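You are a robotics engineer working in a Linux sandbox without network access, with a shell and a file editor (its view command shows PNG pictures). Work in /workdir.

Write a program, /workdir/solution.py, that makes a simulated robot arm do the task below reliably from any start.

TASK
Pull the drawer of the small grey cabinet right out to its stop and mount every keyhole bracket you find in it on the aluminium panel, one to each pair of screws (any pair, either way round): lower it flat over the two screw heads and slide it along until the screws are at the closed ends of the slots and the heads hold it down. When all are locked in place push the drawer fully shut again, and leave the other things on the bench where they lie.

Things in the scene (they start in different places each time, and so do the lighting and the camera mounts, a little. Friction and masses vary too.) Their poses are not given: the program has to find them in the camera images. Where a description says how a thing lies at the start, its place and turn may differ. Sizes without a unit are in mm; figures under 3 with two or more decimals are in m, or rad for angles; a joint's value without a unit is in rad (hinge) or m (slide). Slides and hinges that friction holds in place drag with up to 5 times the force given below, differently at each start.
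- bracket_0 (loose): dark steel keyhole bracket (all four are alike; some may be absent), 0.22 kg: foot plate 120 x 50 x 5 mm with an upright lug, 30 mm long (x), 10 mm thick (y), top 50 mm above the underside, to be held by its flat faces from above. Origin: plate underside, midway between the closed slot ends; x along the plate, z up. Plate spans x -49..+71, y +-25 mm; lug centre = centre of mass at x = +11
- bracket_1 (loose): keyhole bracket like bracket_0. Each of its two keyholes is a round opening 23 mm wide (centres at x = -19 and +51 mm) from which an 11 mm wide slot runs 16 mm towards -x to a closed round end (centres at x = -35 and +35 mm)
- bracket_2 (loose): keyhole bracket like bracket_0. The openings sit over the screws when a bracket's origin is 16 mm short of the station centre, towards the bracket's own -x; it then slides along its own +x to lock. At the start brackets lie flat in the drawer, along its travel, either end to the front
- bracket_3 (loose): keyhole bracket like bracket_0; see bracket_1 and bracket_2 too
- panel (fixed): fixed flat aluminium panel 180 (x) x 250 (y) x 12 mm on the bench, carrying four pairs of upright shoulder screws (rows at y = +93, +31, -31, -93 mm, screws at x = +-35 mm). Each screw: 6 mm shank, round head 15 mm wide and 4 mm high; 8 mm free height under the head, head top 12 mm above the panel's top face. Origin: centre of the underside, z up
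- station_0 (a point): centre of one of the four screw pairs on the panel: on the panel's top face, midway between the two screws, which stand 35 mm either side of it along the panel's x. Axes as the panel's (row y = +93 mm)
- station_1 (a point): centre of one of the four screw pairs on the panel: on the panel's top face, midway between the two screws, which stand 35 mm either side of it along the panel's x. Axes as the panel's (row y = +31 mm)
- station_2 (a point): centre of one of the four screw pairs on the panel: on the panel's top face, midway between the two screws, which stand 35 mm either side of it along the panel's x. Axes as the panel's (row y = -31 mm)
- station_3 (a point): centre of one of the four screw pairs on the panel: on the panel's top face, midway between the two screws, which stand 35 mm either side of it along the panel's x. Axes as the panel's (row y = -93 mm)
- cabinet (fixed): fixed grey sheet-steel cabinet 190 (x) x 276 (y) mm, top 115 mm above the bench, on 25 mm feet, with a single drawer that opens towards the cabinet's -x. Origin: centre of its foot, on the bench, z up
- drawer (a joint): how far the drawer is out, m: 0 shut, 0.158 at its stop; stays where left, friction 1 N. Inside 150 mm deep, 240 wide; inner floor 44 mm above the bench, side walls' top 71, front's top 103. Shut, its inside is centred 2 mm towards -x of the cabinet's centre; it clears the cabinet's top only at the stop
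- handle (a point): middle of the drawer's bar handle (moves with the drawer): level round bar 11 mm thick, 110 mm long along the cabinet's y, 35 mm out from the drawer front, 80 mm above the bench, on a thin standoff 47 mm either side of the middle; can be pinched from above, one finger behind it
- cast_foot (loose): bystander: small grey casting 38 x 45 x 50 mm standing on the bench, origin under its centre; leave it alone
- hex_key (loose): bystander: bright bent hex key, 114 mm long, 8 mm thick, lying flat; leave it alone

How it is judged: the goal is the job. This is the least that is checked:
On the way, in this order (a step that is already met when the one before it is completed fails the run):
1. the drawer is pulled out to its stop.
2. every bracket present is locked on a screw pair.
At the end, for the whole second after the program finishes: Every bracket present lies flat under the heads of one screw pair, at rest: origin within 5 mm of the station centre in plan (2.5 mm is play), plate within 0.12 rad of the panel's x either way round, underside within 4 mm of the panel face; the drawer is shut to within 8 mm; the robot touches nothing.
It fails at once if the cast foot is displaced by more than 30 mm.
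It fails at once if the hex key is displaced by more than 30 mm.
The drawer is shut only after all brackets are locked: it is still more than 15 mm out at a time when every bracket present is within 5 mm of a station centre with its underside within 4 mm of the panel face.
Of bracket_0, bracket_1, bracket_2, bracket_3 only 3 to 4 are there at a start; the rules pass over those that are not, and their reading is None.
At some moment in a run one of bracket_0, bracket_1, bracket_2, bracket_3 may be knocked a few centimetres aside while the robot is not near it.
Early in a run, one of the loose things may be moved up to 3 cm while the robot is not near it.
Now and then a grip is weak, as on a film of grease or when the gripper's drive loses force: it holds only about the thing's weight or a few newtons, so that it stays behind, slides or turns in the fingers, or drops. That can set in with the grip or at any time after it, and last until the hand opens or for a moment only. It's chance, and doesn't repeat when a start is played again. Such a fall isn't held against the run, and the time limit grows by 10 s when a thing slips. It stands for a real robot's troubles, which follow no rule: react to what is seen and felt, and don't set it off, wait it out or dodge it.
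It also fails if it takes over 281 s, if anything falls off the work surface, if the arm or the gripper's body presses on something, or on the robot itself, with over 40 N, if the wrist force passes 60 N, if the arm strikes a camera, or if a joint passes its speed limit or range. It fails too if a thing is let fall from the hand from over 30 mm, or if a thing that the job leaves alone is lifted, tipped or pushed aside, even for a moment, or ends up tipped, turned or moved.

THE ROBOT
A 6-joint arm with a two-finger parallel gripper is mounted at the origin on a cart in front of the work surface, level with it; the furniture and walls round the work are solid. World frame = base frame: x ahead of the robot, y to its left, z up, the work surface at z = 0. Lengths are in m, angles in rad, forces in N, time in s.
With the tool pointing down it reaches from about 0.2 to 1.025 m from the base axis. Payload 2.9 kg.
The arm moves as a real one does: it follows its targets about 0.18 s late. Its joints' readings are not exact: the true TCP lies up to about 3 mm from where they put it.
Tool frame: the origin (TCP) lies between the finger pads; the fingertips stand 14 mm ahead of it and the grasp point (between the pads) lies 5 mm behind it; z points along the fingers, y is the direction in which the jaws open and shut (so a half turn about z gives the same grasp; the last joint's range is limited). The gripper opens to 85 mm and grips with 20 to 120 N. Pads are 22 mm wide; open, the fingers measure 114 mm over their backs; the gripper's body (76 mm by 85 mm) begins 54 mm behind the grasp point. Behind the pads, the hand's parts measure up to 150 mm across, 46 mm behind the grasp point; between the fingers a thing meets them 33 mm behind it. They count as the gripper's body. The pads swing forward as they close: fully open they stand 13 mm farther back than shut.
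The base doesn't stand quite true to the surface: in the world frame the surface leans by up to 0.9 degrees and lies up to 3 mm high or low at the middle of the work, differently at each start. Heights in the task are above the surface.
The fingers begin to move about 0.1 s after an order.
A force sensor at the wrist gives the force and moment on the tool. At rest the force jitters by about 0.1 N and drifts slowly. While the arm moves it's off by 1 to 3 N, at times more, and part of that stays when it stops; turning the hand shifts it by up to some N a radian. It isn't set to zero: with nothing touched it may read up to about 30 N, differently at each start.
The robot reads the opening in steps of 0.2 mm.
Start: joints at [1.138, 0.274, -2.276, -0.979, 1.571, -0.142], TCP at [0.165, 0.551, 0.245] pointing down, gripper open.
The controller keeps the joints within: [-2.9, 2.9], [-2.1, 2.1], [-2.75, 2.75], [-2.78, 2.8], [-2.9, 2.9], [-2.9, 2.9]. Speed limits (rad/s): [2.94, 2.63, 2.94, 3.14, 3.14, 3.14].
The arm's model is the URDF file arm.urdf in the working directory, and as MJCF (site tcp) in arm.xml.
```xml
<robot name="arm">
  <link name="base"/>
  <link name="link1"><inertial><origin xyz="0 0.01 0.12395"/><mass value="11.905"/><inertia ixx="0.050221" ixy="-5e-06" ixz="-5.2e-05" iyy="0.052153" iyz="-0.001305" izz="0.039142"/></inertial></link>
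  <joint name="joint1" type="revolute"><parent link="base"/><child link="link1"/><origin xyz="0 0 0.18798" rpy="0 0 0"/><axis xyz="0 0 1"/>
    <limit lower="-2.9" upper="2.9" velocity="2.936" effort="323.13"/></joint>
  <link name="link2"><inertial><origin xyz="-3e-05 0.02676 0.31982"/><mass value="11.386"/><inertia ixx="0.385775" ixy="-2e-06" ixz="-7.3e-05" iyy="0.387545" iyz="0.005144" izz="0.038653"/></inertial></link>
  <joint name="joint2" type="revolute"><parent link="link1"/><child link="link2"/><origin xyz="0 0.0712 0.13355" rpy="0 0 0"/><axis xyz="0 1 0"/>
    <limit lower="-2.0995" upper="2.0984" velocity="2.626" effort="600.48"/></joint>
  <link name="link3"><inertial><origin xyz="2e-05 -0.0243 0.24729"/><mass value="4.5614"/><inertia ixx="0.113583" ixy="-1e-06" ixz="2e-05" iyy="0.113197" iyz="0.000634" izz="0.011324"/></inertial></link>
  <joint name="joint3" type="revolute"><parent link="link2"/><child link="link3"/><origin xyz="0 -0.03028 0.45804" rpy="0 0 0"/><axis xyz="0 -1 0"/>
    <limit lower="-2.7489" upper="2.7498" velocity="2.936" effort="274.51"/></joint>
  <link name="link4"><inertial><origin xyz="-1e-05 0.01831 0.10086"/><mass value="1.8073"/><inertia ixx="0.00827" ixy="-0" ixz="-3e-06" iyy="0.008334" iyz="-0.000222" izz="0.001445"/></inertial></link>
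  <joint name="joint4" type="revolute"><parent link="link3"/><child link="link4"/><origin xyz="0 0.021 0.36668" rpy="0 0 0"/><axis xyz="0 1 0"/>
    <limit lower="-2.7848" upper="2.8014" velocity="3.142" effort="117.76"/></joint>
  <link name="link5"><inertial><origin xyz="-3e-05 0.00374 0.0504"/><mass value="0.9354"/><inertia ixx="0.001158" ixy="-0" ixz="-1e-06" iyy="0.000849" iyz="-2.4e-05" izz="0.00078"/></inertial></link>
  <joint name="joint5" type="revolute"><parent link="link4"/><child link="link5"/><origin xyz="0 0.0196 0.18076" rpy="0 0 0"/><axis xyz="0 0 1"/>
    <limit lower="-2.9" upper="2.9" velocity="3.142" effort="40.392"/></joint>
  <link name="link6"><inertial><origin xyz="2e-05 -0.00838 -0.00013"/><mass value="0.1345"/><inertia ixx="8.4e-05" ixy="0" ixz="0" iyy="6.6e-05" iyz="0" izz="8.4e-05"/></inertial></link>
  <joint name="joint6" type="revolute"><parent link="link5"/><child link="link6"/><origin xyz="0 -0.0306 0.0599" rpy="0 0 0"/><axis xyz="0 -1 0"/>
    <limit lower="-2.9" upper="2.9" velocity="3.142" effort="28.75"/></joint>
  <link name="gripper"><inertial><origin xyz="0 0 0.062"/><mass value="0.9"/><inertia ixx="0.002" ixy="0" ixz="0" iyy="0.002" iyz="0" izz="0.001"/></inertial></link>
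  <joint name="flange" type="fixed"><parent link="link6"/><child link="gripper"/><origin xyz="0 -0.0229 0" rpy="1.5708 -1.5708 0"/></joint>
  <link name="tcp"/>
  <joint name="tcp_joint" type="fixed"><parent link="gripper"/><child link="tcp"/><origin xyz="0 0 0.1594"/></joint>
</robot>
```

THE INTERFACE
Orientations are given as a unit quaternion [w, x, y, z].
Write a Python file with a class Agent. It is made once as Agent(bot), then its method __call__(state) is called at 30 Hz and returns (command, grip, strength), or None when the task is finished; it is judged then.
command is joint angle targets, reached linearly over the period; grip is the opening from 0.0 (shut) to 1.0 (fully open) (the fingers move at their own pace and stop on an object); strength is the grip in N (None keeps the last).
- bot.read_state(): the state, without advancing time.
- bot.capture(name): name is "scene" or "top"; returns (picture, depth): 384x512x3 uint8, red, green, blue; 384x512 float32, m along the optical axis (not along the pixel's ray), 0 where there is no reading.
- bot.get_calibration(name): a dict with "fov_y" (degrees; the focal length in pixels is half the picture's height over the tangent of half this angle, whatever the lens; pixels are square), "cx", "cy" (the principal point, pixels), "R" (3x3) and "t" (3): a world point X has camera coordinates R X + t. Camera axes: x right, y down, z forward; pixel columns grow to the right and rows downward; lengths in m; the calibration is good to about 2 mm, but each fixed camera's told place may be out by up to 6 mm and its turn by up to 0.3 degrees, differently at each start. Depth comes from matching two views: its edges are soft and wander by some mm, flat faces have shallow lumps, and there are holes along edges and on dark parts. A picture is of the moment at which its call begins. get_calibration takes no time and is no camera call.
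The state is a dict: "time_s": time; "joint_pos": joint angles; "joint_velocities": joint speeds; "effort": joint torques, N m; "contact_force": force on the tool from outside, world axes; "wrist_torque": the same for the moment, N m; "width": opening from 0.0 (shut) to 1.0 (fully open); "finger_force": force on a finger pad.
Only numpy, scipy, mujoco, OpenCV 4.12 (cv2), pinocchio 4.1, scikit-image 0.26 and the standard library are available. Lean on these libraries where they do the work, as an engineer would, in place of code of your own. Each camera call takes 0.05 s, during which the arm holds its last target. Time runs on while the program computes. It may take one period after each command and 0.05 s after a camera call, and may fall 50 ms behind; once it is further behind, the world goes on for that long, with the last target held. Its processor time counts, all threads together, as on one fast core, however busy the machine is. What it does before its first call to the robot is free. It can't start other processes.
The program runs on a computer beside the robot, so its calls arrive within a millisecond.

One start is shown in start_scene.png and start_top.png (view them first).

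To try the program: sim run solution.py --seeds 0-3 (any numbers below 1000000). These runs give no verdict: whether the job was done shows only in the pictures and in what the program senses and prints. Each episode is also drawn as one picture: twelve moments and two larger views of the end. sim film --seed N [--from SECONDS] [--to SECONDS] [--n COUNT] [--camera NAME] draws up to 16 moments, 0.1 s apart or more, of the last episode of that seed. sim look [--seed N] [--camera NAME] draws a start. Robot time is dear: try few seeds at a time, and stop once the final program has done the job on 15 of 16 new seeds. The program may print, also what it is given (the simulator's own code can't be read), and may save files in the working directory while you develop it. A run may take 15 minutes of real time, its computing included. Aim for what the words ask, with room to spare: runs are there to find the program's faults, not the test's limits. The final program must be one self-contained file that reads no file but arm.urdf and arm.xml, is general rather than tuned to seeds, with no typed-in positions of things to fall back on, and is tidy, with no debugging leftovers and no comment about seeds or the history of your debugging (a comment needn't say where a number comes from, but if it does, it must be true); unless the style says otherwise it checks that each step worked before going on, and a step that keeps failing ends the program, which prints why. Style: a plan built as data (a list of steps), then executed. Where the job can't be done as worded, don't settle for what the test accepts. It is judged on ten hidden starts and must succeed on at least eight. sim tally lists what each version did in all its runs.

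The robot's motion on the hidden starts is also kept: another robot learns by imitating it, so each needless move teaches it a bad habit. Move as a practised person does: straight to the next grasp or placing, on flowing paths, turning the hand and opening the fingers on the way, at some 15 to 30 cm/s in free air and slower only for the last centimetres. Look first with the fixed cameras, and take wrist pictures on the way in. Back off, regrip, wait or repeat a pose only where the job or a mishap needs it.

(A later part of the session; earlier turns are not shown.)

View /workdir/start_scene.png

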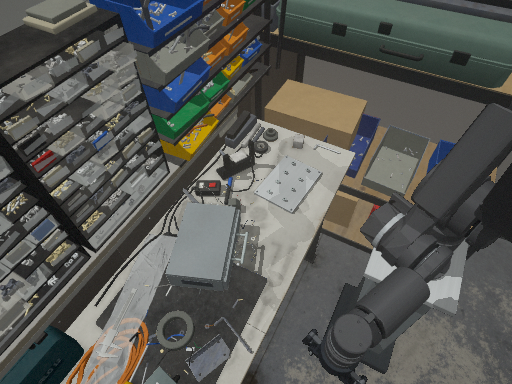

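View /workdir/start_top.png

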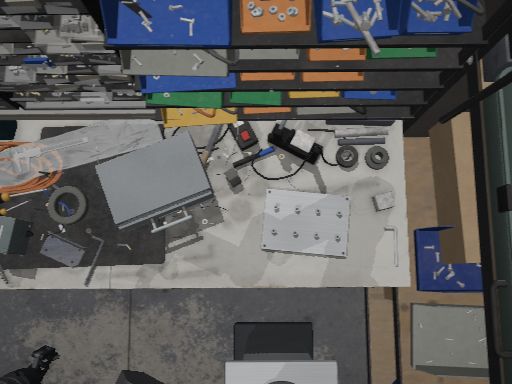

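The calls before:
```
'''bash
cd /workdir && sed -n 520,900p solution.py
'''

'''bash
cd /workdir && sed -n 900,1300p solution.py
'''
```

```text

    def settled(self, bracket):
        """A bracket whose middle is down on a surface lies flat, and is fitted more exactly so."""
        level = self.level_under(bracket)
        if abs(bracket[2] - level) < (0.006 if np.hypot(*bracket[4:]) < 0.08 else 0.003):
            return STANDING.fit(self.top, at_level(at_height(bracket, level)))
        return bracket

    def fallen_bracket(self):
        """A bracket on its side, where there was nothing so dark at the start; or None."""
        top, darkening = self.top, self.first_shade - self.top.shade
        for guess in FALLEN.guesses(top, at_height(self.bench, 0.03), self.bench_half):
            level = self.level_under(guess)
            guess = at_height(top.same_sight(guess, level + 0.02), level)
            if np.median(top.sample(darkening, place(guess, FALLEN.edges[1]))) < 0.15:
                continue
            pose = max((FALLEN.track(top, rolled(guess, angle)) for angle in (-0.35, -0.18, 0.0, 0.18)),
                       key=lambda p: FALLEN.score(top, p))
            if FALLEN.seen(top, pose, 0.6):
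                return pose
        return None


def slide_left(bracket, station):
    """How far the bracket has to go along its own x to be at the station's centre."""
    return local(bracket, station)[0] + LUG_LOCKED


def on_screws(bracket, station):
    across, up = local(station, bracket)[1:]
    return (abs(across) < 0.008 and abs(up) < 0.003 and abs(wrap(bracket[3] - station[3])) < 0.15
            and -0.005 < slide_left(bracket, station) < SLOT + 0.008)


def is_locked(bracket, station):
    return (on_screws(bracket, station) and slide_left(bracket, station) < PLAY
            and abs(local(station, bracket)[1]) < 0.005)


# ---------------------------------------------------------------- motion

Leg = namedtuple("Leg", "poses speed")
Box = namedtuple("Box", "frame half top")
METRIC = np.array([1.0, 1.0, 1.0, 0.13, 0.2, 0.2])      # m of path that a unit of each coordinate counts for


def line(start, end, speed):
    count = int(np.linalg.norm((end - start) * METRIC) / 0.001) + 3
    return Leg(np.linspace(start, end, count)[1:], speed)


def bend(start, corner, end, speed):
    t = np.linspace(0.0, 1.0, 61)[1:, None]
    return Leg((1 - t) ** 2 * start + 2 * t * (1 - t) * corner + t * t * end, speed)


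def headroom(poses, outline, boxes):
    """TCP heights at which `outline`, the lowest points of hand and load, passes well over the boxes."""
    points = np.array([place(at_height(pose, 0.0), outline) for pose in poses])
    heights = []
    for box in boxes:
        gap = np.linalg.norm((abs(local(box.frame, points)[..., :2]) - box.half).clip(0), axis=-1)
        heights.append((box.top + 0.02 - 2 * gap - points[..., 2]).max(1))
    return np.max(heights, axis=0)


def arch(start, end, outline, boxes):
    """Legs that rise from `start`, curve over the boxes and come straight down to `end`."""
    t = np.linspace(0.0, 1.0, 61)
    ease, early, late = (3 - 2 * t) * t ** 2, 3 * t * (1 - t) ** 2, 3 * (1 - t) * t ** 2
    poses = start + np.outer(ease, end - start)
    needed = headroom(poses, outline, boxes)
    first, last = max(start[2], needed[0]), max(end[2], needed[-1])
    poses[:, 2] = first + ease * (last - first) + min(0.04, apart(start, end) / 2) * (early + late)
    for hump, half in ((early, slice(1, 31)), (late, slice(31, -1))):
        poses[:, 2] += hump * max(0.0, ((needed - poses[:, 2])[half] / hump[half]).max())
    return [line(start, poses[0], NEAR), Leg(poses[1:], FAST), line(poses[-1], end, NEAR)]


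def schedule(start, legs):
    """Poses along the legs and the times at which to be there, within speed and acceleration."""
    poses = np.vstack([start] + [leg.poses for leg in legs])
    speed = np.concatenate([[0.0]] + [np.full(len(leg.poses), leg.speed) for leg in legs])
    distinct = np.r_[True, np.linalg.norm(np.diff(poses, axis=0), axis=1) > 1e-7]
    poses, speed = poses[distinct], speed[distinct]
    steps = np.diff(poses, axis=0) * METRIC
    length = np.linalg.norm(steps, axis=1)
    curvature = np.linalg.norm(np.diff(steps / length[:, None], axis=0), axis=1) * 2 / (length[1:] + length[:-1])
    speed[1:-1] = np.minimum(speed[1:-1], np.sqrt(1.5 * ACCELERATION / (curvature + 1e-6)))
    speed[-1] = 0.0
    gain = 2 * ACCELERATION * np.r_[0.0, np.cumsum(length)]
    squared = np.minimum.accumulate(speed ** 2 - gain) + gain
    speed = np.sqrt((np.minimum.accumulate((squared + gain)[::-1])[::-1] - gain).clip(0))
    return poses, np.r_[0.0, np.cumsum(2 * length / (speed[1:] + speed[:-1] + 1e-4))]


class Arm:
    """Hand poses in, joint targets out. Its motions are generators that yield once per period."""

    def __init__(self):
        self.model = mujoco.MjModel.from_xml_path(
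            "arm.xml" if os.path.exists("arm.xml") else os.path.join(os.path.dirname(__file__), "arm.xml"))
        self.data = mujoco.MjData(self.model)
        self.limits = self.model.jnt_range.T + [[0.02], [-0.02]]
        self.opening = FULL_OPENING
        self.softness = 1.0
        self.give = np.zeros(6)

    def start(self, state, lean, origin):
        self.lean, self.origin = lean, origin
        self.joint_target = np.array(state["joint_pos"])
        self.target = self.pose_at(self.joint_target)
        self.force_zero = np.array(state["contact_force"])
        self.moment_zero = np.array(state["wrist_torque"])
        self.sense(state)

    def forward(self, joints):
        self.data.qpos[:] = joints
        mujoco.mj_kinematics(self.model, self.data)
        tcp = self.data.site("tcp")
        return (tcp.xpos - self.origin) @ self.lean, self.lean.T @ tcp.xmat.reshape(3, 3)

    def pose_at(self, joints):
        """The hand's pose, with its z up the fingers and its y across the jaws."""
        position, rotation = self.forward(joints)
        lean = Rotation.align_vectors(-rotation[:, 2], Z)[0]
        heading = lean.apply(rotation[:, 0], inverse=True)
        return np.r_[position, np.arctan2(heading[1], heading[0]), lean.as_rotvec()[:2]]

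    def jacobian(self):
        """Of the TCP, in the bench frame, at the joints last given to `forward`."""
        linear, angular = np.zeros((2, 3, 6))
        mujoco.mj_comPos(self.model, self.data)
        mujoco.mj_jacSite(self.model, self.data, linear, angular, self.model.site("tcp").id)
        return np.vstack([self.lean.T @ linear, self.lean.T @ angular])

    def inverse(self, pose, joints):
        """Where a joint's range runs out, the hand leans a little and keeps its place."""
        weights = np.repeat([1.0, 0.02], 3)
        wanted = axes(pose) * [1, -1, -1]
        for _ in range(3):
            position, rotation = self.forward(joints)
            error = np.r_[pose[:3] - position, Rotation.from_matrix(wanted @ rotation.T).as_rotvec()]
            joints = joints + optimize.lsq_linear(self.jacobian() * weights[:, None], error * weights,
                                                  self.limits - joints, method="bvls").x
        return joints

    def sense(self, state):
        self.time = state["time_s"]
        self.joints = np.array(state["joint_pos"])
        self.pose = facing(self.pose_at(self.joints), self.target[3])
        self.force = state["contact_force"] - self.force_zero
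        self.tip_moment = state["wrist_torque"] + np.cross(SENSOR_TO_TIP * Z, self.force) - self.moment_zero
        self.width = state["width"] * FULL_OPENING
        self.pad_force = state["finger_force"]

    def command(self):
        """Gives way joint by joint: the joints stick unequally, so a straight retreat can first press harder."""
        self.joint_target = self.inverse(self.target, self.joint_target)
        load = (self.force - self.force.clip(-3.0, 3.0)) @ self.jacobian()[:3]
        self.give += 0.6 * (self.softness * COMPLIANCE * load - self.give)
        return (self.joint_target + self.give).clip(*self.limits), self.opening / FULL_OPENING, STRENGTH

    def wait(self, seconds, until=lambda: False):
        end = self.time + seconds
        while self.time < end and not until():
            yield

    def follow(self, legs, until=lambda: False, in_air=False, linger=0.0):
        """Runs along the legs; stops and returns True as soon as `until` holds.

        `linger` lets the lagging arm arrive. In the air the force reading's drift is followed.
        """
        poses, times = schedule(self.target, legs)
        clock, period = 0.0, 1 / 30
        while clock < times[-1] + linger:
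            clock, before = clock + period, self.time
            self.target = np.array([np.interp(clock, times, column) for column in poses.T])
            yield
            period = min(self.time - before, 0.06)
            if in_air:
                self.force_zero += 0.08 * self.force.clip(-1.5, 1.5)
                self.moment_zero += 0.08 * self.tip_moment
            if until():
                self.halt()
                return True
            if np.linalg.norm(self.force) > (BUMP_FORCE if in_air and clock > 0.5 else 2 * BUMP_FORCE):
                self.halt()
                raise Mishap(f"the hand ran into something ({np.linalg.norm(self.force):.0f} N)")
        return False

    def halt(self):
        self.target = np.r_[self.pose[:3], self.target[3:]]

    def stop_sinking(self):
        self.target = at_height(self.target, max(self.target[2], self.pose[2]))

    def ease_off(self):
        """Gives way to whatever the hand has run into."""
        self.softness = 3.0
        yield from self.wait(0.5, lambda: np.linalg.norm(self.force) < 3.0)
        self.softness = 1.0

    def landed(self, goal, force, within):
        """Whether something bears the hand up with this force on the last of its way down to `goal`."""
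        return (self.force[2] > force and self.target[2] < self.pose[2]
                and np.linalg.norm(self.pose[:3] - goal[:3]) < within)

    def open_to(self, opening):
        self.opening = opening
        yield from self.wait(0.8, lambda: abs(self.width - opening) < 0.004)


# ---------------------------------------------------------------- the job

Step = namedtuple("Step", "action arguments", defaults=[()])
HANDLE_OPENING, LUG_OPENING, WIDE_OPENING = 0.026, 0.032, 0.042
HOOKED = BAR + 0.003                # the bar has play, so that the arm does not fight the drawer's runners
GENTLE = LUG - 0.00035              # the lug slides in the pads before a knock can harm the wrist
EASED = LUG - 0.0002                # the pads press lightly and let the bracket find its place
FEELING_SHIFTS = 0.001 * np.array([(0, 0), (2, 4), (2, -4), (-4, 0), (5, 0), (-2, 6), (-2, -6)])
NOTABLE_SLIP = np.array([0.0045, 0.008, 0.06])


def corrected(offset, hand, bracket):
    """The camera-to-hand offset, given that this bracket was seen midway between the fingers."""
    across = axes(at_level(hand))[:, 1]
    return offset + across * ((hand[:3] - bracket[:3] - offset) @ across)


class Job:
    """The state of the work, the plan that follows from it, and the steps."""

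    def __init__(self, arm, scene):
        self.arm, self.scene = arm, scene
        self.pulled = self.shut = self.finished = False
        self.drawer_out, self.drawer_lost = 0.0, False
        self.count = 0                  # brackets present
        self.loose = []                 # poses of the brackets still to mount, in order
        self.fallen = None              # pose of a bracket that lies on its side
        self.left_behind = None         # where a bracket that slipped at the lift should still be
        self.locked = {}                # station number -> pose of its bracket
        self.last_lock = None           # station number and pose of the hand as it let go there
        self.held = None                # pose in which the bracket in the hand was grasped
        self.half_turns = 0.0           # that bracket's yaw less the hand's
        self.grip = None                # the TCP's x, z and pitch in that bracket's frame
        self.slipped = False            # whether it has shifted in the fingers
        self.seated = False             # whether its keyholes are on the screws
        # What to add to a place as the cameras see it to get there with the hand.
        self.drawer_offset = np.zeros(3)
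        self.panel_offset = None

    # ---- plans

    def plan(self):
        """The steps that can be laid down from what is known now."""
        if not self.pulled:
            return [Step(self.reach_handle), Step(self.pull_drawer), Step(self.count_brackets)]
        if self.fallen is not None:
            return [Step(self.grasp_fallen), Step(self.stand_up), Step(self.stand_clear), Step(self.take_stock)]
        steps = []
        for bracket, number in zip(self.loose, self.assign_stations()):
            steps += [Step(self.reach_bracket), Step(self.grasp_bracket)]
            if self.seat_of(bracket) is None:
                steps += [] if self.scene.stowed(bracket) else [Step(self.lift_free)]
                steps += [Step(self.lower_over_screws, (number,))]
            steps += [Step(self.slide_home, (number,)), Step(self.release_bracket)]
        if len(self.locked) + len(self.loose) < self.count:
            return steps + [Step(self.stand_clear), Step(self.take_stock)]
        if not self.shut:
            steps += [Step(self.reach_handle), Step(self.inspect_panel), Step(self.push_drawer)]
        return steps + [Step(self.withdraw), Step(self.inspect_panel), Step(self.finish)]

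    def recovery_plan(self):
        if self.left_behind is not None:
            return [Step(self.look_below)]
        steps = [Step(self.arm.ease_off)]
        if self.held is not None and not (self.seated or self.shut):
            steps += [Step(self.put_back)]
        if self.pulled or self.drawer_lost:
            steps += [Step(self.let_go), Step(self.stand_clear)]
        if self.drawer_lost:
            steps += [Step(self.find_drawer)]
        if self.pulled:
            steps += [Step(self.take_stock)]
        return steps

    def assign_stations(self):
        """A station for each loose bracket: the one it is on, or else a free one, the far ones first."""
        seats = [self.seat_of(bracket) for bracket in self.loose]
        free = [n for n in range(len(ROWS)) if n not in self.locked and n not in seats][:seats.count(None)]
        return [free.pop() if seat is None else seat for seat in seats]

    def seat_of(self, bracket):
        return next((n for n, station in enumerate(self.scene.stations) if on_screws(bracket, station)), None)

    # ---- shared pieces

    def route(self, end):
        """Legs to `end` that clear the furniture and the other brackets."""
        scene = self.scene
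        drawer = along(scene.drawer, (TRAVEL - self.drawer_out) * X)
        boxes = [Box(along(scene.cabinet, 0.008 * X), CABINET_SIZE / 2 - (0.008, 0.0), CABINET_TOP),
                 Box(drawer, DRAWER_HALF + 0.01, WALL_TOP),
                 Box(along(drawer, (FRONT_X + 0.01) * X), (0.008, CABINET_SIZE[1] / 2), FRONT_TOP),
                 Box(along(drawer, HANDLE[0] * X), (0.01, 0.055), HANDLE[2] + BAR),
                 Box(scene.panel, (0.05, 0.11), PANEL_TOP + HEAD_HEIGHT)]
        boxes += [Box(b, (0.017, 0.008), b[2] + LUG_TOP) for b in [*self.loose, *self.locked.values()]]
        half, drop = (PAD / 2, self.arm.opening / 2 + FINGER), FINGERTIP
        if self.held is not None:
            half, drop = PLATE_HALF, self.grip[1] + PLATE_HALF[0] * abs(self.grip[2])
        outline = grid((-1, -1), (1, 1), -drop, 0.5).reshape(-1, 3) * [*half, 1.0]
        return arch(self.arm.target, end, outline, boxes)

    def least_turn(self, pose):
        """Of a hand pose and its half turn, the one nearer the present yaw, favouring the last joint's middle."""
        return facing(pose, 0.8 * self.arm.target[3] + 0.2 * bearing(pose))

    def offset_at(self, pose):
        if self.panel_offset is None or apart(pose, self.scene.drawer) < apart(pose, self.scene.panel):
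            return self.drawer_offset
        return self.panel_offset

    def hand_for(self, bracket):
        """The hand's pose that puts the held bracket in this level pose."""
        hand = moved(along(bracket, (self.grip[0], 0.0, self.grip[1])), self.offset_at(bracket))
        hand[4:] = self.grip[2] * axes(bracket)[:2, 1]
        return turned(hand, -self.half_turns)

    def close_on(self, bracket, thickness, leeway):
        arm = self.arm
        arm.opening = 0.0
        yield from arm.wait(0.5, lambda: arm.width < thickness + leeway and arm.pad_force > STRENGTH / 2)
        yield
        if abs(arm.width - thickness) > leeway:
            raise Mishap(f"the fingers closed to {arm.width * 1000:.0f} mm, not on the bracket")
        self.held, self.half_turns = bracket, bracket[3] - arm.target[3]
        self.slipped, self.seated = False, self.seat_of(bracket) is not None

    def check_held(self):
        arm = self.arm
        if arm.width < PLATE / 2 or (arm.opening > 0.0 and arm.pad_force < 0.01):
            if self.scene.stowed(self.held) and apart(arm.pose, self.held) < 0.015:
                self.left_behind = self.held
            self.held = None
            arm.stop_sinking()
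            raise Mishap("the bracket has slipped out of the fingers")

    def look_at_grip(self, notable):
        """Looks how the bracket sits in the fingers; takes note and returns True if that has changed."""
        self.scene.side.shoot()
        hand = turned(moved(self.arm.pose, -self.offset_at(self.scene.panel)), self.half_turns)
        grip = find_grip(self.scene.side, hand)
        if grip is None or (abs(grip - self.grip) < notable).all():
            return False
        self.grip, self.slipped = grip, True
        self.arm.stop_sinking()
        return True

    # ---- the drawer

    def handle_pose(self, out):
        """Only the ends of the pads reach the bar: lower down a knuckle would meet the drawer front."""
        pose = moved(along(self.scene.cabinet, HANDLE + (-out, 0.0, 0.004)), self.drawer_offset)
        return self.least_turn(turned(pose, np.pi / 2))

    def reach_handle(self):
        """Lowers the fingers either side of the bar, with more care while its place is known only by sight."""
        arm = self.arm
        handle = moved(self.handle_pose(self.drawer_out), 0.005 * Z)
        above = at_height(handle, FRONT_TOP + FINGERTIP + 0.008)
        arm.opening = HANDLE_OPENING
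        legs = self.route(above) + [line(above, handle, SLOW if self.pulled else WARY)]
        if (yield from arm.follow(legs, lambda: arm.landed(handle, 5.0, 0.05), in_air=True, linger=0.1)):
            if self.drawer_out:
                self.drawer_lost = True
            else:
                # Only the rear finger on the bar means too far out; the moment tells which finger it was.
                inward, sideways, _ = axes(self.scene.cabinet).T
                too_far_out = (arm.tip_moment @ sideways < 0 and arm.force @ inward > -0.5 * arm.force[2]
                               and arm.pose[2] - FINGERTIP < FRONT_TOP - 0.008)
```

```text
                               and arm.pose[2] - FINGERTIP < FRONT_TOP - 0.008)
                self.drawer_offset = self.drawer_offset + (0.006 if too_far_out else -0.006) * inward
            raise Mishap("a finger came down on the handle or the drawer front")

    def run_drawer(self, out):
        """Takes the drawer to one end of its travel, closing the fingers round the bar as it sets off."""
        arm = self.arm
        start, end = arm.target, self.handle_pose(out)
        ahead = (-1.0 if out else 1.0) * axes(self.scene.cabinet)[:, 0]
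        # The shut end is the harder of the two, but by then the handle's place has been felt.
        doubt, last_speed = (0.008, TOUCH) if out else (0.002, CREEP)

        def way_left():
            return (end - arm.pose)[:3] @ ahead + (arm.width - BAR) / 2

        def stopped():
            # Closing before the hand has come out would ram a shut drawer.
            closing = apart(arm.pose, start) - 0.004 if out else 2 * apart(arm.target, start)
            arm.opening = np.clip(HANDLE_OPENING - closing, HOOKED, HANDLE_OPENING)
            return way_left() < doubt + 0.003 and -arm.force @ ahead > STOP_FORCE

        taken_up = at_height(moved(start, 0.01 * ahead), start[2] - 0.003)
        nearly = moved(end, -min(doubt, (end - taken_up)[:3] @ ahead) * ahead)
        legs = [line(start, taken_up, SLOW if way_left() > 0.03 else last_speed), line(taken_up, nearly, DRAW),
                line(nearly, moved(end, (doubt + 0.012) * ahead), last_speed)]
        self.drawer_lost = True
        if not (yield from arm.follow(legs, stopped)):
            raise Mishap("the end of the drawer's travel was not felt")
        self.drawer_offset = self.drawer_offset - way_left() * ahead
        self.drawer_out, self.drawer_lost = out, False

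    def pull_drawer(self):
        yield from self.run_drawer(TRAVEL)
        self.pulled = True

    def push_drawer(self):
        yield from self.run_drawer(0.0)
        self.shut = True
        yield from self.arm.open_to(HANDLE_OPENING - 0.004)

    def count_brackets(self):
        """Looks into the drawer while the fingers open."""
        self.arm.opening = HANDLE_OPENING
        yield
        self.scene.top.shoot()
        self.loose = self.scene.brackets_in_drawer()
        self.scene.side.shoot()
        self.scene.align_cameras(self.loose)
        self.count = max(len(self.loose), FEWEST_BRACKETS)
        yield from self.arm.open_to(HANDLE_OPENING)
        if len(self.loose) < self.count:
            raise Mishap(f"only {len(self.loose)} brackets are to be seen in the drawer")

    # ---- mounting a bracket

    def reach_bracket(self):
        """Brings the open fingers round the next lug, with a last look at it on the way."""
        arm, scene, bracket = self.arm, self.scene, self.loose[0]
        beside_wall = 0.065 < abs(local(scene.drawer, bracket)[1]) < DRAWER_HALF[1] + 0.06
        self.grip = np.array([0.0, 0.045 if beside_wall else 0.038, 0.0])
        grasp = facing(moved(along(bracket, self.grip[1] * Z), self.offset_at(bracket)), bearing(bracket))
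        above = along(grasp, (LUG_TOP + FINGERTIP + 0.006 - self.grip[1]) * Z)
        look_due = scene.stowed(bracket) and apart(arm.pose, bracket) > 0.25

        def landed():
            nonlocal look_due
            if look_due and apart(arm.pose, bracket) < 0.19:
                look_due = False
                scene.top.shoot()
                if not STANDING.seen(scene.top, bracket) or apart(STANDING.fit(scene.top, bracket), bracket) > 0.002:
                    self.update_drawer()
                    raise Reaim("the bracket has moved")
            return arm.landed(grasp, 6.0, 0.055)

        arm.opening = WIDE_OPENING if bracket[4:].any() else LUG_OPENING
        legs = self.route(above) + [line(above, grasp, SLOW if scene.stowed(bracket) else WARY)]
        if (yield from arm.follow(legs, landed, in_air=True, linger=0.1)):
            raise Mishap("a finger came down on something beside the lug")

    def update_drawer(self):
        found = self.scene.brackets_in_drawer()
        if len(found) != len(self.loose):
            raise Mishap(f"{len(found)} brackets are to be seen in the drawer, not {len(self.loose)}")
        self.loose = found

    def grasp_bracket(self):
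        """The fingers centre the lug; how far that moves the first bracket shows how far out the aim is."""
        arm, side, bracket = self.arm, self.scene.side, self.loose[0]
        learning = self.panel_offset is None and self.scene.stowed(bracket)
        arm.opening = 0.0
        yield
        if learning:
            side.shoot()
            before = STANDING.track(side, bracket)
        self.learn_from_last_lock()
        yield from self.close_on(bracket, LUG, 0.003)
        del self.loose[0]
        if learning:
            side.shoot()
            after = STANDING.track(side, before)
            if partly_seen(side, after, STANDING.edges):
                self.drawer_offset = corrected(self.drawer_offset, arm.pose, bracket + after - before)

    def learn_from_last_lock(self):
        """The panel is in plain view now: where the last bracket lies shows where the hand really was."""
        if self.last_lock is None:
            return
        (number, hand), self.last_lock = self.last_lock, None
        self.scene.top.shoot()
        seen = STANDING.track(self.scene.top, self.locked[number])
        if STANDING.seen(self.scene.top, seen):
            self.panel_offset = 0.4 * self.panel_offset + 0.6 * corrected(self.panel_offset, hand, seen)

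    def locked_pose(self, number):
        """Pose of the held bracket once locked on a station, turned no more than it has to be."""
        return along(turned(self.least_turn(self.scene.stations[number]), self.half_turns), LUG_LOCKED * X)

    def lower_over_screws(self, number):
        """Carries the bracket over and lowers it to the panel, feeling sideways if it lands on the heads."""
        arm = self.arm
        entry = along(self.locked_pose(number), -(SLOT + 0.0005) * X)
        look_due = apart(arm.pose, entry) > 0.11 or not self.slipped

        def touched():
            nonlocal look_due
            self.check_held()
            if look_due and apart(arm.pose, entry) < 0.11 and arm.target[2] < arm.pose[2] - 0.002:
                look_due = False
                if self.look_at_grip(NOTABLE_SLIP):
                    raise Reaim("the bracket has shifted in the fingers")
            if apart(arm.pose, seat) < 0.012 and arm.pose[2] < seat[2] + 0.033:
                arm.opening = EASED if arm.pose[2] < seat[2] + HEAD_HEIGHT / 2 else GENTLE
            return arm.landed(seat, 3.0, 0.027) or arm.landed(seat, 7.0, 0.06)

        shifts = deque(FEELING_SHIFTS)
        for attempt in range(len(FEELING_SHIFTS) + 1):
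            aside = axes(self.scene.panel)[:, :2] @ shifts[0]
            seat = self.hand_for(moved(entry, aside))
            above = moved(seat, (HEAD_HEIGHT + (0.007 if self.slipped or self.panel_offset is None else 0.004)) * Z)
            if attempt:
                lifted = at_height(arm.target, max(above[2], arm.target[2] + 0.005))
                above = at_height(above, lifted[2])
                legs = [line(arm.target, lifted, WARY), line(lifted, above, TOUCH)]
            else:
                legs = self.route(above)
            # A slight slant takes up the joints' friction in the direction of the slide to come.
            legs.append(line(above, moved(seat, axes(entry) @ (0.0045, 0.0, -0.008)), TOUCH))
            felt = yield from arm.follow(legs, touched, in_air=not attempt)

            # Stopped too high, it rests on the heads, unless it is seen to hang lower by about as much.
            surprise = abs(arm.pose[2] - seat[2])
            notable = (NOTABLE_SLIP[0], min(0.7 * surprise, 0.009), NOTABLE_SLIP[2])
            shifted = (not felt or surprise > HEAD_HEIGHT / 2) and self.look_at_grip(notable)
            height = arm.pose[2] - self.hand_for(entry)[2]
            if height < HEAD_HEIGHT / 2:
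                trusted = felt and not self.slipped and self.scene.stowed(self.held)
                self.panel_offset = self.offset_at(entry) + aside + trusted * height * Z
                self.seated = True
                return
            yield from arm.ease_off()
            if not shifted:
                shifts.rotate(-1)
        raise Mishap("the keyholes would not go over the screw heads")

    def slide_home(self, number):
        """Slides the bracket until the screws are felt, or else seen, at the closed ends of the slots."""
        arm, side, station = self.arm, self.scene.side, self.scene.stations[number]
        locked = along(self.locked_pose(number), PLAY * X)
        ahead, across, _ = axes(locked).T
        home = np.r_[self.hand_for(locked)[:2], arm.pose[2] + 0.0012, arm.target[3:]]
        self.panel_offset = self.offset_at(station)
        arm.opening = EASED

        def beyond():
            return (arm.pose - home)[:3] @ ahead

        def stopped():
            rubbing = 0.5 * np.linalg.norm(np.cross(arm.force, ahead))
            return -arm.force @ ahead - rubbing > (3.5 if beyond() > -0.005 else 6.0)

        for _ in range(3):
            start = moved(home, beyond() * ahead)
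            if apart(start, arm.pose) > 0.002:
                yield from arm.follow([line(arm.target, moved(start, -0.001 * ahead), SLIDE)], linger=0.35)
            arm.target = start
            felt = yield from arm.follow([line(start, moved(home, 0.01 * ahead), SLIDE)], stopped)
            if felt and abs(beyond()) < 0.0035 and not self.slipped:
                self.panel_offset = self.panel_offset + self.scene.stowed(self.held) * 0.7 * beyond() * ahead
                break
            side.shoot()
            seen = STANDING.track(side, locked, behind=SLOT + 0.01)
            if not (partly_seen(side, seen, STANDING.edges) and on_screws(seen, station)):
                raise Mishap("the bracket is not on its screws")
            if slide_left(seen, station) < (PLAY if felt else 0.001):
                break
            # It has caught on the mouths of the slots or slid in the fingers: centre it and go on.
            aside = across * ((locked - seen)[:3] @ across)
            self.panel_offset = self.panel_offset + aside / 2
            home[:2] = (arm.pose + locked - seen)[:2]
        else:
            raise Mishap("the bracket will not slide home")
        self.locked[number], self.held, self.last_lock = locked, None, (number, arm.pose)

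    def release_bracket(self):
        """Lets go and, while the fingers open, looks where the next bracket lies now."""
        self.arm.opening = LUG_OPENING
        yield
        if self.loose and all(map(self.scene.stowed, self.loose)):
            self.scene.top.shoot()
            self.update_drawer()
        yield from self.arm.open_to(LUG_OPENING)

    # ---- finishing

    def inspect_panel(self):
        scene = self.scene
        scene.top.shoot()
        for number, expected in self.locked.items():
            seen = STANDING.track(scene.top, expected)
            if not (STANDING.seen(scene.top, seen) and is_locked(seen, scene.stations[number])):
                raise Mishap("a mounted bracket does not look locked")
        yield
        if not self.shut and scene.brackets_in_drawer():
            raise Mishap("there is still a bracket in the drawer")

    def withdraw(self):
        """Ends above the handle, touching nothing and out of the cameras' view of the panel."""
        end = at_height(self.handle_pose(0.0), CABINET_TOP + 0.035)
        yield from self.arm.follow(self.route(end), in_air=True, linger=0.1)

    def finish(self):
        self.finished = True
        yield

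    # ---- after a mishap

    def look_below(self):
        """A bracket that stayed behind can be grasped again at once, if it is seen still lying there."""
        bracket, self.left_behind = self.left_behind, None
        side = self.scene.side
        yield from self.arm.open_to(LUG_OPENING)
        side.shoot()
        seen = STANDING.track(side, bracket)
        if apart(seen, bracket) > 0.008 or not partly_seen(side, seen, STANDING.edges):
            raise Mishap("the bracket is not where it was")
        self.loose.insert(0, seen)

    def lift_free(self):
        """Raises a stray bracket gently, first drawing it from under any screw head over its edge or a slot."""
        arm, bracket = self.arm, self.held
        shift = np.zeros(2)
        for x, y, z in local(bracket, place(self.scene.panel, SCREWS)):
            outside = (x, y) - np.clip((x, y), -PLATE_HALF, PLATE_HALF)
            gap = np.linalg.norm(outside)
            if z > PLATE and 0.0 < gap < 0.01:
                shift = outside * (gap - 0.01) / gap
            for opening in OPENINGS_X:
                if z > PLATE and -SLOT - 0.005 < x - opening < OPENING_RADIUS and abs(y) < OPENING_RADIUS:
                    shift = np.array([x - opening, y])
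        free = moved(arm.target, axes(at_level(bracket))[:, :2] @ shift)
        arm.opening = EASED
        yield from arm.follow([line(arm.target, free, TOUCH), line(free, moved(free, 0.016 * Z), WARY)],
                              self.check_held)
        arm.opening = 0.0

    def grasp_fallen(self):
        """Takes a bracket that lies on its side by the plate's upper edge, on the near side of the lug."""
        arm, bracket = self.arm, self.fallen
        self.grip = np.array([-0.032 * np.sign(np.cos(bracket[3] - bearing(bracket))), 0.047, 0.0])
        edge = rolled(along(bracket, (self.grip[0], 0.016, 0.045)), -0.3)
        grasp = facing(moved(edge, self.offset_at(bracket)), bearing(bracket))
        above = along(grasp, 0.03 * Z)
        arm.opening = LUG_OPENING
        legs = self.route(above) + [line(above, grasp, WARY)]
        if (yield from arm.follow(legs, lambda: arm.landed(grasp, 6.0, 0.055), in_air=True, linger=0.1)):
            raise Mishap("a finger came down on something beside the plate")
        yield from self.close_on(bracket, PLATE + 0.002, 0.005)

    def stand_up(self):
        """Rests the plate's lower edge on the cabinet, leaning past its balance, and lets it settle flat."""
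        arm = self.arm
        # This part of the top and this heading keep the leaning wrist away from the shelves behind.
        spot = place(self.scene.cabinet, (-0.01, 0.06, CABINET_TOP))
        spot = make_pose(spot, bearing(spot) - 0.38 + self.half_turns)
        rest = turned(along(rolled(spot, 0.75), (self.grip[0], 0.0, self.grip[1])), -self.half_turns)
        above = moved(rest, 0.016 * Z)

        def touched():
            self.check_held()
            return arm.landed(rest, 3.0, 0.02)

        yield from arm.follow(self.route(above) + [line(above, moved(rest, -0.008 * Z), TOUCH)], touched, in_air=True)
        self.held = None
        yield from arm.open_to(PLATE + 0.011)
        yield from arm.follow([line(arm.target, along(arm.target, 0.035 * Z), SLOW)])

    def put_back(self):
        """Sets the held bracket down on a free part of the drawer's floor, to be grasped afresh."""
        arm, scene = self.arm, self.scene
        spots = [along(scene.drawer, y * Y) for y in np.linspace(-0.085, 0.085, 35)]
        spot = max(spots, key=lambda s: (min([0.065] + [apart(s, b) for b in self.loose]), -apart(s, scene.panel)))
        seat = self.hand_for(turned(facing(spot, bearing(spot)), self.half_turns))
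        above = moved(seat, 0.015 * Z)
        legs = self.route(above) + [line(above, moved(seat, -0.01 * Z), TOUCH)]
        arm.opening, self.held = 0.0, None
        yield from arm.follow(legs, lambda: arm.landed(seat, 3.0, 0.027), in_air=True)

    def let_go(self):
        yield from self.arm.open_to(max(self.arm.opening, HANDLE_OPENING))

    def stand_clear(self):
        """Up and back towards the base, from where both cameras see the drawer, the panel and all between."""
        arm = self.arm
        heading = bearing(self.scene.drawer + self.scene.panel)
        clear = along(make_pose(0.33 * Z, heading), 0.36 * X)
        raised = at_height(arm.target, max(arm.target[2], CABINET_TOP + 0.015))
        legs = [line(arm.target, raised, NEAR), bend(raised, moved(raised, 0.07 * Z), clear, FAST)]
        yield from arm.follow(legs, in_air=True, linger=0.15)

    def find_drawer(self):
        self.scene.top.shoot()
        self.drawer_out, self.drawer_lost = self.scene.drawer_out(), False
        yield

    def take_stock(self):
        """Finds the brackets anew. Strays come first in the new order, the uppermost before all."""
        scene = self.scene
        yield
        scene.top.shoot()
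        scene.side.shoot()
        found = scene.standing_brackets()
        covered = {n: b for n, b in self.locked.items()
                   if any(apart(b, other) < 0.08 and other[2] > b[2] + 0.003 for other in found)}
        self.locked, self.loose, self.last_lock = covered, [], None
        for bracket in found:
            seat = self.seat_of(bracket)
            if seat is not None and is_locked(bracket, scene.stations[seat]):
                self.locked[seat] = bracket
            else:
                self.loose.append(bracket)
        self.loose.sort(key=lambda b: (scene.stowed(b), -b[2], apart(b, scene.panel)))
        del self.loose[len(ROWS) - len(self.locked):]
        self.count = max(self.count, len(self.locked) + len(self.loose))
        missing = len(self.locked) + len(self.loose) < self.count
        self.fallen = scene.fallen_bracket() if missing else None
        if missing and self.fallen is None and not self.loose:
            raise Mishap("a bracket is nowhere to be seen")


class Agent:
    """Executes the job's steps, one period of motion per call."""

    def __init__(self, bot):
        self.bot = bot
        self.arm = Arm()
        self.work = None

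    def __call__(self, state):
        if self.work is None:
            self.work = self.execute(state)
        else:
            self.arm.sense(state)
        try:
            next(self.work)
        except StopIteration:
            return None
        return self.arm.command()

    def execute(self, state):
        try:
            scene = Scene(self.bot)
        except Mishap as mishap:
            print(f"Giving up: {mishap}.")
            return
        self.arm.start(state, scene.lean, scene.origin)
        job, steps, failures = Job(self.arm, scene), deque(), Counter()
        while not job.finished:
            steps = steps or deque(job.plan())
            step = steps.popleft()
            try:
                yield from step.action(*step.arguments)
            except Mishap as mishap:
                name = step.action.__name__
                print(f"{self.arm.time:.1f} s, {name}: {mishap}.")
                failures[name, len(job.locked)] += 1
                if failures[name, len(job.locked)] >= MAX_TRIES:
                    print(f"Giving up: {name} has failed {MAX_TRIES} times.")
                    return
                steps = deque([step, *steps] if isinstance(mishap, Reaim) else job.recovery_plan())
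        print(f"Done: {len(job.locked)} brackets locked and the drawer shut.")
```

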